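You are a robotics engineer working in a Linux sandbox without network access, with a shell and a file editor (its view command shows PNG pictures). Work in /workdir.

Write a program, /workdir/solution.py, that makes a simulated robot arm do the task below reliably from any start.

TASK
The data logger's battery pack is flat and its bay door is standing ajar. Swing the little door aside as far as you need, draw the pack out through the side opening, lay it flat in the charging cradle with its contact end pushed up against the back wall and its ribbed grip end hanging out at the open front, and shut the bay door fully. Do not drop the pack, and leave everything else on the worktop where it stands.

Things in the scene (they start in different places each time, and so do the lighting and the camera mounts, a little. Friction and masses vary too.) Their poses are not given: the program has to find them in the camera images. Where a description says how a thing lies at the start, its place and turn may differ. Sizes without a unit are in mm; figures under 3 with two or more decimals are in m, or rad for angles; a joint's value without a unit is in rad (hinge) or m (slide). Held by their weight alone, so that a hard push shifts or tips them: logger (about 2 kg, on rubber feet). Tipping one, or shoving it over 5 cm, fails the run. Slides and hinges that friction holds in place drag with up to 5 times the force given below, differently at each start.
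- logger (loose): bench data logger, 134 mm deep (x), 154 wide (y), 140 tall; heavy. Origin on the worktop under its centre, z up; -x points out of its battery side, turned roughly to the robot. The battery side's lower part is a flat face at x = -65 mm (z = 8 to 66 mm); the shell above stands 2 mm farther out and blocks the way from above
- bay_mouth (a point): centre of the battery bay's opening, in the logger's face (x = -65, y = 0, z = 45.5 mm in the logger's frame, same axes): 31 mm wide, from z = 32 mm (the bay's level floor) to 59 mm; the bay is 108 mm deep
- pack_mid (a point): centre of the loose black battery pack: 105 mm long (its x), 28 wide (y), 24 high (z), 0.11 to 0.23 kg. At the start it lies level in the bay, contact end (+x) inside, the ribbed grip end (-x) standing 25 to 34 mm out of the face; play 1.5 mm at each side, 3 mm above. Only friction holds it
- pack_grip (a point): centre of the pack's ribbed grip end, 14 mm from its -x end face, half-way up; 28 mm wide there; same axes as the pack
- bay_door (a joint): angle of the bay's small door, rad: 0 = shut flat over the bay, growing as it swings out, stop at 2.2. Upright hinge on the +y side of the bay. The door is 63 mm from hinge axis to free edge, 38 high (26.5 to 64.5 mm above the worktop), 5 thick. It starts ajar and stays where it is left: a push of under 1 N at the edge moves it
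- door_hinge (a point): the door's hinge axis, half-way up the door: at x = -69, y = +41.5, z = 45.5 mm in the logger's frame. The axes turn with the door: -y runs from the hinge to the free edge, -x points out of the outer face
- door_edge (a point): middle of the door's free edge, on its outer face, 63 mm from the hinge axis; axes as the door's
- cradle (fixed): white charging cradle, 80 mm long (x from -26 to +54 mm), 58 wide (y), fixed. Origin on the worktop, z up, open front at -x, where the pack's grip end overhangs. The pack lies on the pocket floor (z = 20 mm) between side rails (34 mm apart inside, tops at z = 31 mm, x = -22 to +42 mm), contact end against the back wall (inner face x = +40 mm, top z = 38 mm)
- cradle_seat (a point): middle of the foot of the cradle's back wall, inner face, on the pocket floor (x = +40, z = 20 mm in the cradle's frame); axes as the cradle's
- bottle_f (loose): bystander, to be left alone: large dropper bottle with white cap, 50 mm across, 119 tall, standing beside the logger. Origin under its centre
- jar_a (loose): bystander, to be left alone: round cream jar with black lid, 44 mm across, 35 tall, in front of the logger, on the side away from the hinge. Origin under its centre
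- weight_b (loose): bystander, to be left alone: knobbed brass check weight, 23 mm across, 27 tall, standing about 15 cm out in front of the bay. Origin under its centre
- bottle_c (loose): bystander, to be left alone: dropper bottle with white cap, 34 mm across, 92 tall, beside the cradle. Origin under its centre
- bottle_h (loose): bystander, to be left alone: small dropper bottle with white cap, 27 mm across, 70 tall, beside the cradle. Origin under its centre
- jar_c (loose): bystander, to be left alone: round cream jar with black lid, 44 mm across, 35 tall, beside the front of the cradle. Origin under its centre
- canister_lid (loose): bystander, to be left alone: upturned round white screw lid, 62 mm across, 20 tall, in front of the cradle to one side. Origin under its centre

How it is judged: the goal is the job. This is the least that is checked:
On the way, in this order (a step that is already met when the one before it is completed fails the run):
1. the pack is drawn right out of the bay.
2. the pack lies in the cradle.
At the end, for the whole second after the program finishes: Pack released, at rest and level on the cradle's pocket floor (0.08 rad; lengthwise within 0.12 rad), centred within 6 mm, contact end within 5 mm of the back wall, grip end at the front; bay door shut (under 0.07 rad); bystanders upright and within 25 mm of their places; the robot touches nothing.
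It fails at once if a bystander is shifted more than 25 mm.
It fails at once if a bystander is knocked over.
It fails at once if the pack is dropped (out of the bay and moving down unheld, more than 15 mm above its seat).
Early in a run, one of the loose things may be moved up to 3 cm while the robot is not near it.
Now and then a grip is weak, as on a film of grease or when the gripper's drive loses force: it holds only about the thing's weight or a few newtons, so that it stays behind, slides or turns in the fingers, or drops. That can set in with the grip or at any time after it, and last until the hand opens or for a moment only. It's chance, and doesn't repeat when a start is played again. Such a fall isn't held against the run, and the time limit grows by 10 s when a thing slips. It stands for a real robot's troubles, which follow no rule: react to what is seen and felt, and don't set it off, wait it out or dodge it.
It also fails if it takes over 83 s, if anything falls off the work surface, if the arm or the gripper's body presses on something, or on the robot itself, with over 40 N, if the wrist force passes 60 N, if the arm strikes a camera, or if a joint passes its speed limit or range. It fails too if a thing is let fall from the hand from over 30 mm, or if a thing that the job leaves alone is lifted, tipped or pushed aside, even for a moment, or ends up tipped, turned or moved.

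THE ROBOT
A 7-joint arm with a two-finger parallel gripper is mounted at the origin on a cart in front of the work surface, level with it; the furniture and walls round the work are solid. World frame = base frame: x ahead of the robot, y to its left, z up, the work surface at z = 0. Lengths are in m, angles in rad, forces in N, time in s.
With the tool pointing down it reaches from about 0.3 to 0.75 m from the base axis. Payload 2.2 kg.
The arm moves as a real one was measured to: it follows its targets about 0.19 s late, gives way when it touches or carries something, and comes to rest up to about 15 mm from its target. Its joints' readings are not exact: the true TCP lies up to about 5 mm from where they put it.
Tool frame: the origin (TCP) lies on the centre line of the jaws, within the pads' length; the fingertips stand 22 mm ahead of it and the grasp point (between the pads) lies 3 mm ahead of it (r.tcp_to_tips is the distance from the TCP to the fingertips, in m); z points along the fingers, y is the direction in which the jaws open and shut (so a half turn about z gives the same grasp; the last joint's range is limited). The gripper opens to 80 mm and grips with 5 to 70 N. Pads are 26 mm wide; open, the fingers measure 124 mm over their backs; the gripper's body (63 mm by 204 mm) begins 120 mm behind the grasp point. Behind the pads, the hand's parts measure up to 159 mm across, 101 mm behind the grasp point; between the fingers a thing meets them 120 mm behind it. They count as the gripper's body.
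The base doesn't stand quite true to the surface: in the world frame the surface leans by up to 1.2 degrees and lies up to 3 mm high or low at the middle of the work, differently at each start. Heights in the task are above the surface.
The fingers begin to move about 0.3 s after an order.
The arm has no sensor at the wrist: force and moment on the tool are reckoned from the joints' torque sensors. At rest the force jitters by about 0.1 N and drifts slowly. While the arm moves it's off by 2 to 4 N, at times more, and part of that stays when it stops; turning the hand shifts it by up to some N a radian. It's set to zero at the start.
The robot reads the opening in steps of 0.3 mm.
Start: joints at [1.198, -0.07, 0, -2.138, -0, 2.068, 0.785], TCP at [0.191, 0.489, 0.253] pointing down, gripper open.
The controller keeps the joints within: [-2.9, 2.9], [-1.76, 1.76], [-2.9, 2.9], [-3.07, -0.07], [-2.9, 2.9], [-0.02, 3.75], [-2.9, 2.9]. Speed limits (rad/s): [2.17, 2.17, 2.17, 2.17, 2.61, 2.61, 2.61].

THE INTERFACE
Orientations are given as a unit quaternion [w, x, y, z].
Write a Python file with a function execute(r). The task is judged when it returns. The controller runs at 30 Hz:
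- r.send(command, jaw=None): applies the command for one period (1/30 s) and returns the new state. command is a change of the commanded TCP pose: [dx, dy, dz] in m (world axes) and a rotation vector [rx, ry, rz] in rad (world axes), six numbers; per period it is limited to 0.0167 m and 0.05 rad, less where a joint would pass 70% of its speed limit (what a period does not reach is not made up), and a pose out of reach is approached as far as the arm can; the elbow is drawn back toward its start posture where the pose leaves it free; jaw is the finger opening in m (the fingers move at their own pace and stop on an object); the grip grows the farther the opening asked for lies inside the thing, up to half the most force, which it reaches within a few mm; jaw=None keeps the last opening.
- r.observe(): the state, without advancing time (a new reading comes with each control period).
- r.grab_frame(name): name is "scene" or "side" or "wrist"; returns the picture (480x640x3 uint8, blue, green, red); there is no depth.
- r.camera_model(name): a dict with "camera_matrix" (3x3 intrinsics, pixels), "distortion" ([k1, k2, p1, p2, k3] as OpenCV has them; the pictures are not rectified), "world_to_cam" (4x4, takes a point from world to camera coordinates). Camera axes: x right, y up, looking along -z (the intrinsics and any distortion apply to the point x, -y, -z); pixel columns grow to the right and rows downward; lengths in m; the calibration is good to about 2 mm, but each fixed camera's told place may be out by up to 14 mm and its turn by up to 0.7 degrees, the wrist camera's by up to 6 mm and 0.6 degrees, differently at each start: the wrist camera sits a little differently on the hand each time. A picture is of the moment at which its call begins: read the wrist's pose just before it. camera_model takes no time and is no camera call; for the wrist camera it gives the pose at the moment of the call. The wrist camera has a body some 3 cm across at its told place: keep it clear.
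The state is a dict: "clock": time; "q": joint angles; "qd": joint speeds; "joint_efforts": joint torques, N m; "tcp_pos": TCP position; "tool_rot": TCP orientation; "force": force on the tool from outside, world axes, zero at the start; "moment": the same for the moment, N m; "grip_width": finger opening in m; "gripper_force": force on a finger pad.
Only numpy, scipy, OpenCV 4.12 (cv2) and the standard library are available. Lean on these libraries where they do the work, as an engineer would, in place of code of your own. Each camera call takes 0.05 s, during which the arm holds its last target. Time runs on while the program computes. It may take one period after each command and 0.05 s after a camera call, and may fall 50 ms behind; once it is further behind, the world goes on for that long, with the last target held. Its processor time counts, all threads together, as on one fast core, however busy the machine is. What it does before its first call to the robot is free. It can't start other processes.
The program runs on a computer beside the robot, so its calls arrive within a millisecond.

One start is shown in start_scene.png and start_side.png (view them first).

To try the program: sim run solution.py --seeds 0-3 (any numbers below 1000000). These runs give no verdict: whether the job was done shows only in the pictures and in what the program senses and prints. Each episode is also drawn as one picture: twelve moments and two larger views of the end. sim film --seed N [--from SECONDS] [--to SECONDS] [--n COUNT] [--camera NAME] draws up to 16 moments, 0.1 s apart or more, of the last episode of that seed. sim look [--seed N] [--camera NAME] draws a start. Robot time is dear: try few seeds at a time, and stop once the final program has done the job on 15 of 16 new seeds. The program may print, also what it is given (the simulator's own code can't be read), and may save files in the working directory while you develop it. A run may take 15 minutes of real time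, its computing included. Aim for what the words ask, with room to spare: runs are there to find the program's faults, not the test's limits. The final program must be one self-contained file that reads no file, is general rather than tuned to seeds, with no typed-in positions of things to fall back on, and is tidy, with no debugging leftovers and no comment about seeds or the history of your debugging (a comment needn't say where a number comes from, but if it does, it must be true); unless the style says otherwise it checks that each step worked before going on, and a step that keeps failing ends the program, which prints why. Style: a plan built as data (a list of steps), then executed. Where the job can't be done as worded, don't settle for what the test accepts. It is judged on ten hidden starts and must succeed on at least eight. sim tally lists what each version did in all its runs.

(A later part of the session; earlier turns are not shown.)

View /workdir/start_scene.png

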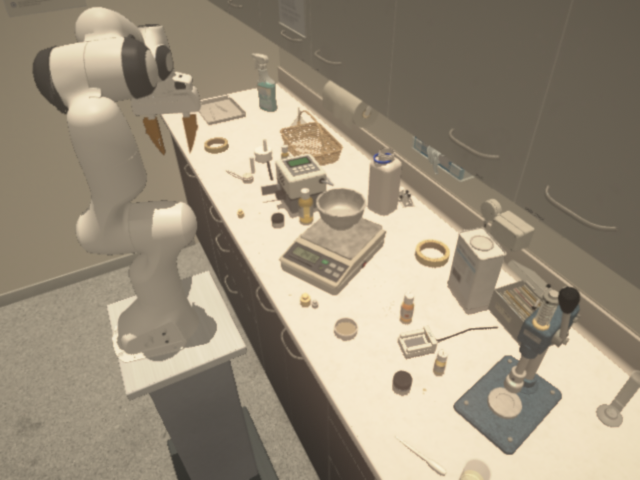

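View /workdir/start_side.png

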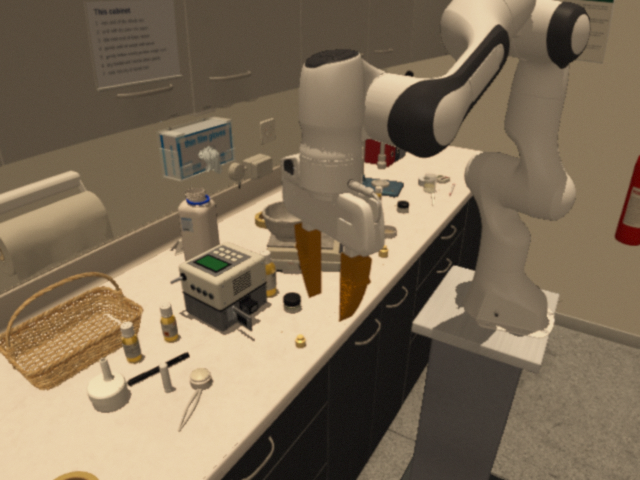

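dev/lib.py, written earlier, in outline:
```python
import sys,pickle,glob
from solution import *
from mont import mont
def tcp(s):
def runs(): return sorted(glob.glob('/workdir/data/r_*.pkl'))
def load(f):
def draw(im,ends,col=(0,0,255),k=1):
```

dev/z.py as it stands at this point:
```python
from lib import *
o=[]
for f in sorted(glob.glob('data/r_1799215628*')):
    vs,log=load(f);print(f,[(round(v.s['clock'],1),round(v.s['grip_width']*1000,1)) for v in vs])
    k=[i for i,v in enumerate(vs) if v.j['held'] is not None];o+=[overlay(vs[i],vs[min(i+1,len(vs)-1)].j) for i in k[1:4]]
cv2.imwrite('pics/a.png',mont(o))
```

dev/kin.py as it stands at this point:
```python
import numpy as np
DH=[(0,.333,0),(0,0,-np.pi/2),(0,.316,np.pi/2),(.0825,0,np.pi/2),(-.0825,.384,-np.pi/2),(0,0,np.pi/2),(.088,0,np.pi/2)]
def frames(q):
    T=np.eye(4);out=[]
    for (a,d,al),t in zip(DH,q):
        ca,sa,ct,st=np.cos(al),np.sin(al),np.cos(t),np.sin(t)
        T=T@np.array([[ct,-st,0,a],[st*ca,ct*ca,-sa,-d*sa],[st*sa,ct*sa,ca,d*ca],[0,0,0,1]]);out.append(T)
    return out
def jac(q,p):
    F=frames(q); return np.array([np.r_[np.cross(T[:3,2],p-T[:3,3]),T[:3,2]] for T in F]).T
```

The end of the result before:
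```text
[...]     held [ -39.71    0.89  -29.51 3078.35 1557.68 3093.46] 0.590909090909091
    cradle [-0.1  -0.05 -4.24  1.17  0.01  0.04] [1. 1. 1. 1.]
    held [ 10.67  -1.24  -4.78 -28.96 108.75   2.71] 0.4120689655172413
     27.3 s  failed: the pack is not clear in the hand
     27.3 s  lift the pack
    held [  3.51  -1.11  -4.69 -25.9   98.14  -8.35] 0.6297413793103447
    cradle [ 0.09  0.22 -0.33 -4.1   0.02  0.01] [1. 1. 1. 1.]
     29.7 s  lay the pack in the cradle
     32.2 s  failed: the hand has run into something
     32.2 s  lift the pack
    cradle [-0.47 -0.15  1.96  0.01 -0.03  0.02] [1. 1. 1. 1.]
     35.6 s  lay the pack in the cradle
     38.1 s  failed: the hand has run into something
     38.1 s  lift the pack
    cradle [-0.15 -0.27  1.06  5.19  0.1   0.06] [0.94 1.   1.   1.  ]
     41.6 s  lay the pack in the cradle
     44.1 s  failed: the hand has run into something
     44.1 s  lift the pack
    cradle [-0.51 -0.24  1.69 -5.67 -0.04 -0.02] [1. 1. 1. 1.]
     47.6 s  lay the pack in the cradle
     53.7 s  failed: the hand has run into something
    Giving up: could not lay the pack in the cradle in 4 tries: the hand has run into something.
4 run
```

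```bash
cd /workdir; cat > dev/z.py <<'E'
from lib import *
def show(log,a,b,F,st=2):
  for s,t,c,e in log[::st]:
    if a<s['clock']<b:
        R=F[:3,:3].T;print(f"{s['clock']:.2f}",(inv(F)@tcp(s))[:3,3]*1000,R@e[:3]*1000,R@e[3:]*1000,R@s['force'])
o=[]
for f,a,b in(('data/r_1799215815.053_7743.pkl',25,39),('data/r_1799215815.101_83ce.pkl',24,33)):
    vs,log=load(f);o+=[overlay(v,vs[i+1].j) for i,v in enumerate(vs[:-1]) if a<v.s['clock']<b]
    for i,v in enumerate(vs[:-1]):
        if a<v.s['clock']<b and vs[i+1].j['held'] is not None: print(v.s['clock'],coordinates(vs[i+1].j['held'])*1000,droop_of(vs[i+1].j['pack']))
show(log,29.7,32.3,vs[-1].j['cradle'],5)
vs,log=load('data/r_1799215815.183_9072.pkl');show(log,57.5,63.5,vs[-1].j['cradle'],3)
cv2.imwrite('pics/a.png',cv2.resize(mont(o,4),None,fx=.75,fy=.75))
E
python3 dev/z.py; sim film --seed 23 --from 27 --to 36 --n 12 --camera scene
```

View /workdir/pics/a.png

```text
25.75 [  -21.91     2.27    51.88  3039.01 -1110.79    88.53] 1.723284212804741
25.8 [  -21.91     2.85    51.87  3011.82 -1109.52   113.07] 1.527051603655498
26.9833 [  -21.46     3.41    50.84  2989.03 -1110.25   131.  ] 1.5227013181363818
29.4333 [  -21.43     3.4     50.73  2990.89 -1110.42   129.13] 1.5241414807258313
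25.75 [   -5.88    -0.92    39.12 -3139.51 -1269.03     0.18] 1.5703800254825986
27.2833 [   -5.88    -0.92    39.12 -3139.51 -1269.03     0.18] 1.5703800254825986
27.3333 [   -5.88    -0.92    39.12 -3139.51 -1269.03     0.18] 1.563307176426082
28.0917 [  -11.41     0.18    41.08  3077.61 -1170.07    55.21] 1.6590571926039135
28.325 [  -10.89    -0.18    39.56  3063.6  -1172.54    67.82] 1.6686485761096723
29.6417 [  -10.89    -0.18    39.56  3063.6  -1172.54    67.82] 1.6686485761096723
29.6917 [  -11.34     0.72    40.8   2998.01 -1167.97   126.24] 1.4665438779309157
30.875 [  -11.23     0.81    40.44  2994.12 -1168.76   126.29] 1.4576405609489766
29.84 [-67.86 -39.16 176.61] [-0.86 -0.64 -1.75] [-3.51  2.53 -0.29] [ 0.41  4.49 -3.65]
30.01 [-67.8  -38.5  176.85] [ 0.58  0.97 -2.53] [ 0.68 -0.99 -2.29] [ 0.43  3.9  -4.09]
30.18 [-66.   -31.18 177.11] [ 3.2   0.29 -4.37] [ 0.5   3.25 -5.95] [ 0.08  2.25 -2.05]
30.34 [-61.18 -21.41 174.46] [ 4.8   0.2  -4.01] [-0.34  4.2  -5.84] [-1.4   1.37 -1.54]
30.51 [-53.58 -11.73 170.46] [ 3.91  0.62 -2.4 ] [ 0.83  2.09 -4.14] [-1.73  2.36 -1.44]
30.68 [-46.65  -3.36 167.18] [ 2.28  0.23 -1.  ] [ 0.6   2.48 -0.73] [-1.83  2.9  -1.4 ]
30.84 [-42.42   0.66 165.07] [ 0.42 -0.2   0.26] [0.39 3.52 2.29] [-1.15  1.43 -2.03]
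31.06 [-40.91   1.15 165.17] [-0.51 -0.27 -0.15] [0.17 4.16 2.6 ] [-0.69  1.7  -1.99]
31.23 [-38.52  -0.38 164.66] [ 1.15  1.45 -2.54] [-0.05  5.23  4.13] [-1.4   2.91 -2.28]
31.39 [-28.68  -2.61 159.93] [ 1.12  4.46 -4.75] [1.31 6.57 1.27] [-1.44  1.82 -2.43]
31.56 [-15.02  -1.92 149.41] [ 0.28  4.84 -3.26] [0.88 4.69 1.88] [-0.79  2.35 -1.88]
31.73 [ -2.35   0.35 138.07] [-0.43  3.57 -0.36] [0.81 1.66 3.2 ] [-1.29  2.63 -1.39]
31.89 [  5.26   4.2  139.34] [-7.6  -3.68  1.75] [-1.56  7.43 -3.79] [-0.15  2.34 -1.27]
32.06 [  5.16   3.96 139.25] [-7.5  -3.44  1.84] [-0.51  7.95 -2.93] [-0.64  2.32 -0.15]
32.23 [  5.03   3.67 139.12] [-7.36 -3.15  2.01] [-3.2   5.31  3.39] [-0.69  3.12  0.54]
57.52 [-59.78  -5.28  83.02] [ 0.83 -5.04 -1.35] [-2.9  -0.69 -4.76] [ 2.33 -1.53 -0.02]
57.62 [-58.11  -0.55  76.91] [ 0.92 -4.55 -0.06] [-2.45 -2.1  -4.17] [ 1.62 -0.24  0.26]
57.73 [-56.73   2.78  72.8 ] [ 0.65 -4.58  1.  ] [-1.77 -2.65 -4.17] [ 1.21 -1.05 -0.79]
57.83 [-55.96   3.74  71.38] [ 0.32 -4.24  1.21] [-0.62 -2.08 -3.88] [ 2.15 -0.97 -0.71]
57.92 [-56.07   2.06  71.61] [ 0.52 -2.32  0.76] [ 0.07 -0.31 -0.4 ] [ 2.55 -0.77 -0.97]
58.02 [-57.06  -0.5   71.58] [1.47 0.15 0.88] [-0.52  0.18  4.37] [ 2.43 -0.3  -1.26]
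58.17 [-57.51  -1.94  71.58] [1.88 1.48 0.98] [-1.52  0.99  6.11] [ 2.56 -1.04 -0.49]
58.27 [-56.91  -0.43  71.5 ] [ 1.27 -0.08  0.85] [-2.65  1.39  3.6 ] [ 1.99 -1.51 -0.57]
58.38 [-55.94   2.03  71.43] [ 0.31 -2.55  0.09] [-3.47  1.71 -1.78] [ 2.56 -2.31 -0.1 ]
58.48 [-55.32   3.61  71.36] [-0.31 -4.13 -1.07] [-3.12  1.5  -7.44] [ 2.6  -2.45 -0.4 ]
58.58 [-55.49   2.71  71.4 ] [-0.14 -3.22 -2.56] [-3.05  2.25 -6.08] [ 1.91 -1.37  0.15]
58.67 [-55.88  -0.59  71.4 ] [ 0.26  0.08 -4.07] [-0.13  4.77 -0.03] [ 3.11 -1.24 -0.21]
58.77 [-56.45  -3.14  70.36] [ 0.82  2.63 -4.56] [2.42 5.64 4.82] [ 2.   -1.26  0.08]
58.88 [-57.18  -2.54  68.02] [ 1.56  2.03 -3.72] [0.62 2.58 4.79] [ 2.17 -1.7   0.08]
58.98 [-57.52   0.01  65.32] [ 1.89 -0.51 -2.53] [-2.58 -1.45  1.4 ] [ 2.28 -1.89 -0.61]
59.08 [-57.34   1.74  63.35] [ 1.71 -2.25 -2.01] [-3.36 -3.06 -1.05] [ 2.99 -1.08 -0.11]
59.17 [-56.43   0.64  62.79] [ 0.8  -1.15 -2.33] [0.97 0.15 0.52] [ 3.92 -1.76 -0.  ]
59.27 [-55.79  -1.15  62.91] [ 0.16  0.64 -2.81] [2.97 2.97 3.59] [ 3.83 -0.82  0.36]
59.38 [-55.74  -1.84  62.87] [ 0.11  1.34 -3.37] [1.62 3.69 5.49] [ 3.4  -0.24  0.22]
59.48 [-55.91  -1.17  62.02] [ 0.28  0.66 -3.06] [-0.43  2.84  5.22] [ 3.21 -0.81  0.49]
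59.58 [-55.93   0.43  60.69] [ 0.3  -0.94 -2.16] [-1.41  0.62  1.17] [ 3.09 -0.82  0.65]
59.67 [-55.97   2.03  59.35] [ 0.35 -2.54 -1.65] [-2.56 -1.58 -2.51] [ 2.97 -0.69  0.85]
59.77 [-56.32   2.45  58.36] [ 0.69 -2.96 -1.36] [-4.02 -2.94 -3.  ] [ 3.16 -0.82  0.83]
59.88 [-56.61   1.33  58.23] [ 0.98 -1.84 -1.9 ] [-3.85 -2.63 -2.68] [ 2.96 -0.07  1.24]
59.98 [-55.85  -1.44  58.96] [ 0.22  0.94 -3.72] [ 1.95  2.46 -1.96] [ 2.32 -0.22  0.76]
60.08 [-55.47  -3.18  58.61] [-0.16  2.67 -4.72] [4.77 5.27 0.95] [ 2.36 -0.05  0.99]
60.17 [-55.62  -3.08  57.54] [-0.01  2.57 -4.59] [3.48 4.43 1.48] [ 1.02 -0.23  3.97]
60.27 [-55.07  -2.45  57.67] [-0.56  1.95 -5.67] [3.   5.04 0.4 ] [ 2.15 -1.04  3.17]
60.38 [-54.88  -0.73  56.62] [-0.75  0.22 -3.84] [ 1.36  3.66 -2.17] [ 2.94 -1.7   1.7 ]
60.48 [-55.28   0.63  54.66] [-0.35 -1.14  0.81] [ 0.92 -0.94 -4.39] [ 2.9 -1.5  0.5]
60.62 [-54.91   0.38  54.91] [-0.72 -0.88  2.2 ] [ 2.17 -2.58 -1.77] [ 2.86 -1.11 -0.1 ]
60.73 [-54.72  -0.72  55.42] [-0.9   0.16  2.97] [ 3.31 -1.85 -0.57] [ 2.95 -0.43 -1.16]
60.83 [-53.88  -1.64  57.83] [-1.73  0.93  3.06] [ 5.08  0.41 -1.91] [ 2.84 -0.16 -1.57]
60.92 [-53.14  -0.97  61.98] [-2.46 -0.    2.81] [ 3.43  1.43 -2.94] [ 2.12 -0.14 -1.93]
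61.02 [-52.87   0.01  67.12] [-2.72 -1.25  1.82] [-0.09  0.77 -3.37] [ 1.91 -0.03 -2.06]
61.12 [-52.6   -0.34  72.25] [-2.97 -1.09 -0.52] [-1.    1.61 -2.49] [ 2.44 -0.39 -1.52]
61.23 [-52.31  -1.52  75.5 ] [-3.26  0.03 -2.67] [ 0.04  3.87 -1.03] [ 2.83 -0.26 -1.55]
61.33 [-52.82  -2.43  75.8 ] [-2.74  0.93 -2.77] [ 0.79  3.84 -0.18] [ 3.19 -0.11 -1.42]
61.42 [-54.29  -2.61  74.81] [-1.27  1.11 -1.87] [0.05 1.57 0.86] [ 3.24 -0.28 -1.32]
61.52 [-55.33  -2.59  74.07] [-0.23  1.09 -1.23] [-0.6  -0.11  1.54] [ 3.24 -0.59 -1.24]
61.67 [-55.49  -2.69  73.99] [-0.07  1.2  -1.19] [-0.68 -0.31  1.84] [ 3.72 -0.73 -1.26]
61.77 [-55.45  -2.58  73.99] [-0.12  1.08 -1.42] [-0.89 -1.    1.65] [ 3.58 -0.98 -1.14]
61.88 [-55.66  -2.08  73.71] [ 0.07  0.57 -1.93] [-2.28 -4.03  1.34] [ 3.88 -0.74 -0.69]
61.98 [-57.08  -1.82  72.56] [ 1.47  0.3  -1.88] [-4.03 -6.51  2.29] [ 3.56 -0.27 -0.58]
62.08 [-58.31  -1.99  71.13] [ 2.69  0.47 -1.83] [-3.47 -5.96  2.46] [ 3.14 -0.67 -0.3 ]
62.17 [-58.47  -2.05  69.72] [ 2.86  0.52 -1.9 ] [-2.16 -4.6   1.93] [ 2.9  -0.72  0.18]
62.27 [-57.97  -1.85  68.46] [ 2.35  0.32 -2.16] [-0.66 -3.12  1.5 ] [ 2.33 -0.95  0.45]
62.38 [-57.42  -1.53  67.4 ] [ 1.8   0.   -2.61] [ 0.63 -1.6   1.23] [ 2.07 -1.05  0.62]
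62.48 [-57.    -1.45  66.57] [ 1.38 -0.08 -3.29] [ 1.65 -0.03  1.06] [ 2.1  -1.27  0.18]
62.58 [-56.83  -1.65  65.8 ] [ 1.21  0.13 -4.02] [2.43 1.17 0.99] [ 2.55 -1.27  0.16]
62.67 [-56.97  -1.81  64.64] [ 1.35  0.29 -4.36] [2.21 1.13 0.93] [ 2.6  -1.43  0.21]
62.77 [-57.2   -1.69  62.99] [ 1.58  0.16 -4.2 ] [ 1.11 -0.02  0.65] [ 2.52 -1.44 -0.25]
62.88 [-57.15  -1.5   61.2 ] [ 1.53 -0.03 -3.92] [ 0.47 -0.75  0.43] [ 2.31 -1.34 -0.36]
62.98 [-56.64  -1.65  59.69] [ 1.02  0.13 -3.9 ] [1.42 0.18 0.61] [ 2.49 -1.8  -0.95]
63.08 [-56.2   -1.74  58.27] [ 0.58  0.21 -3.99] [1.84 0.82 0.64] [ 1.38 -1.21 -0.01]
63.17 [-55.49  -2.03  57.88] [-0.13  0.51 -5.1 ] [2.66 2.7  0.61] [ 1.15 -1.71  0.92]
63.27 [-55.07  -2.17  57.81] [-0.55  0.65 -6.53] [2.58 4.08 0.59] [ 0.88 -1.75  1.06]
63.38 [-55.17  -2.13  57.31] [-0.44  0.6  -6.59] [1.88 4.11 0.53] [ 0.14 -1.77  2.92]
63.48 [-54.86  -2.3   57.48] [-0.76  0.77 -3.58] [1.76 4.79 0.77] [-0.04 -1.52  2.13]
picture: /workdir/pics/part_4_23.png
```

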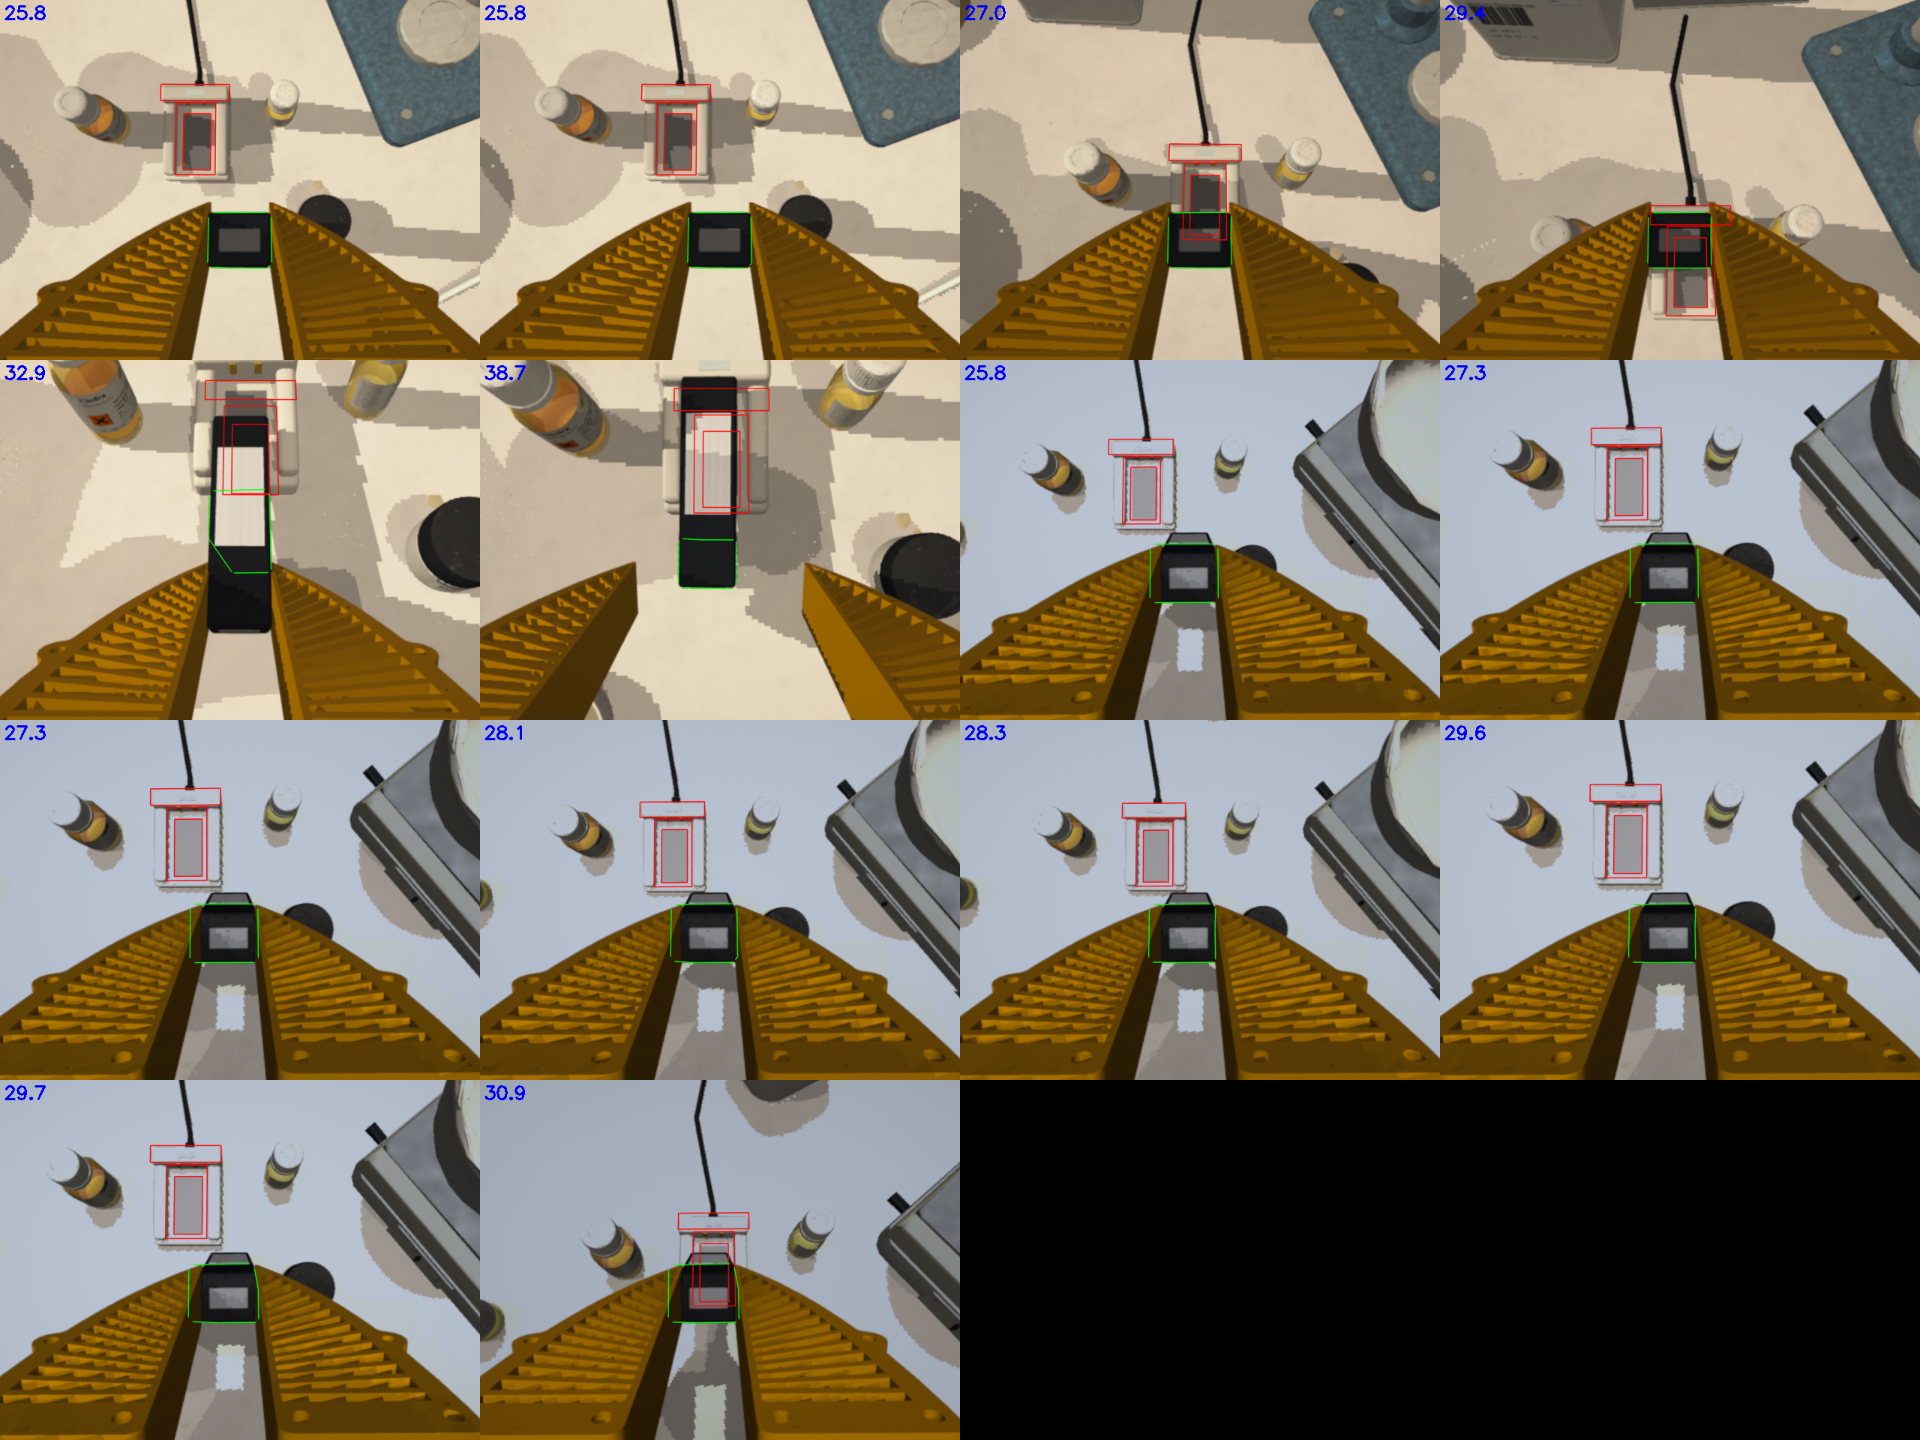

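```bash
cd /workdir; cat > dev/z.py <<'E'
from lib import *
from kin import jac
for f,a,b in(('data/r_1799215815.183_9072.pkl',56.7,61),('data/r_1799215815.183_9072.pkl',13.3,16.4),('data/r_1799215226.074.pkl',36,40)):
  vs,log=load(f);L=[l for l in log if a<l[0]['clock']<b];t=np.array([l[0]['clock'] for l in L])
  P=np.array([l[0]['tcp_pos'] for l in L]);C=np.array([l[2][:3,3] for l in L]);V=np.array([(jac(l[0]['q'],l[0]['tcp_pos'])@l[0]['qd'])[:3] for l in L])
  az=np.arctan2(P[0,1],P[0,0])
  for name,d in(('tan',[-np.sin(az),np.cos(az),0]),('rad',[np.cos(az),np.sin(az),0]),('z',[0,0,1])):
    p,c,v=P@d,C@d,V@d;acc=np.gradient(v,t);best=[]
    for dl in (0,.02,.04,.06,.08):
        cc=np.interp(t-dl+1/60,t,c);m=abs(v)>.004;A=np.c_[acc,v,np.sign(v),np.ones_like(v)][m];x=np.linalg.lstsq(A,(cc-p)[m],rcond=None)[0];best.append((np.std(A@x-(cc-p)[m])*1000,dl,x*1000))
    print(name,min(best,key=lambda b:b[0]),best[2])
E
python3 dev/z.py
```

```text
tan (np.float64(1.0171114929438694), 0.08, array([11.42, 86.94,  0.46, -1.55])) (np.float64(1.2069844462814954), 0.04, array([ 15.16, 122.65,  -0.19,  -1.39]))
rad (np.float64(2.61331736590268), 0.08, array([  6.66, 274.97,  -1.19,   4.58])) (np.float64(2.8346518404411265), 0.04, array([ 10.09, 273.53,  -1.14,   4.47]))
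z (np.float64(2.087020809104036), 0.08, array([ 13.11, 156.12,   1.74,   4.13])) (np.float64(2.431069256509369), 0.04, array([ 17.77, 183.85,   1.69,   4.1 ]))
tan (np.float64(1.1658800796997522), 0.08, array([  6.1 , 112.37,   0.71,   4.28])) (np.float64(1.2192240031523003), 0.04, array([ 11.32, 143.36,   0.65,   4.07]))
rad (np.float64(0.9459073510447256), 0.08, array([  7.47, 184.27,   0.93,   5.73])) (np.float64(0.9969879185011828), 0.04, array([ 13.52, 219.38,   0.37,   6.22]))
z (np.float64(0.5959844494916839), 0.08, array([ 14.31, 129.74,   0.59,  -2.85])) (np.float64(0.6967892584912158), 0.04, array([ 19.77, 145.72,   0.86,  -3.29]))
tan (np.float64(1.233729678566207), 0.08, array([ 12.5 , 158.39,   0.61,  -1.68])) (np.float64(1.5199406839541694), 0.04, array([ 18.41, 190.26,   0.48,  -1.58]))
rad (np.float64(1.0200535462870057), 0.08, array([  8.06, 116.84,   0.19,   1.75])) (np.float64(1.064440271655779), 0.04, array([ 10.05, 112.21,   0.46,   1.68]))
z (np.float64(0.8486648807839221), 0.06, array([ 14.7 , 137.64,   2.7 ,   1.84])) (np.float64(0.8819080794159022), 0.04, array([ 17.67, 153.93,   2.64,   1.81]))
```

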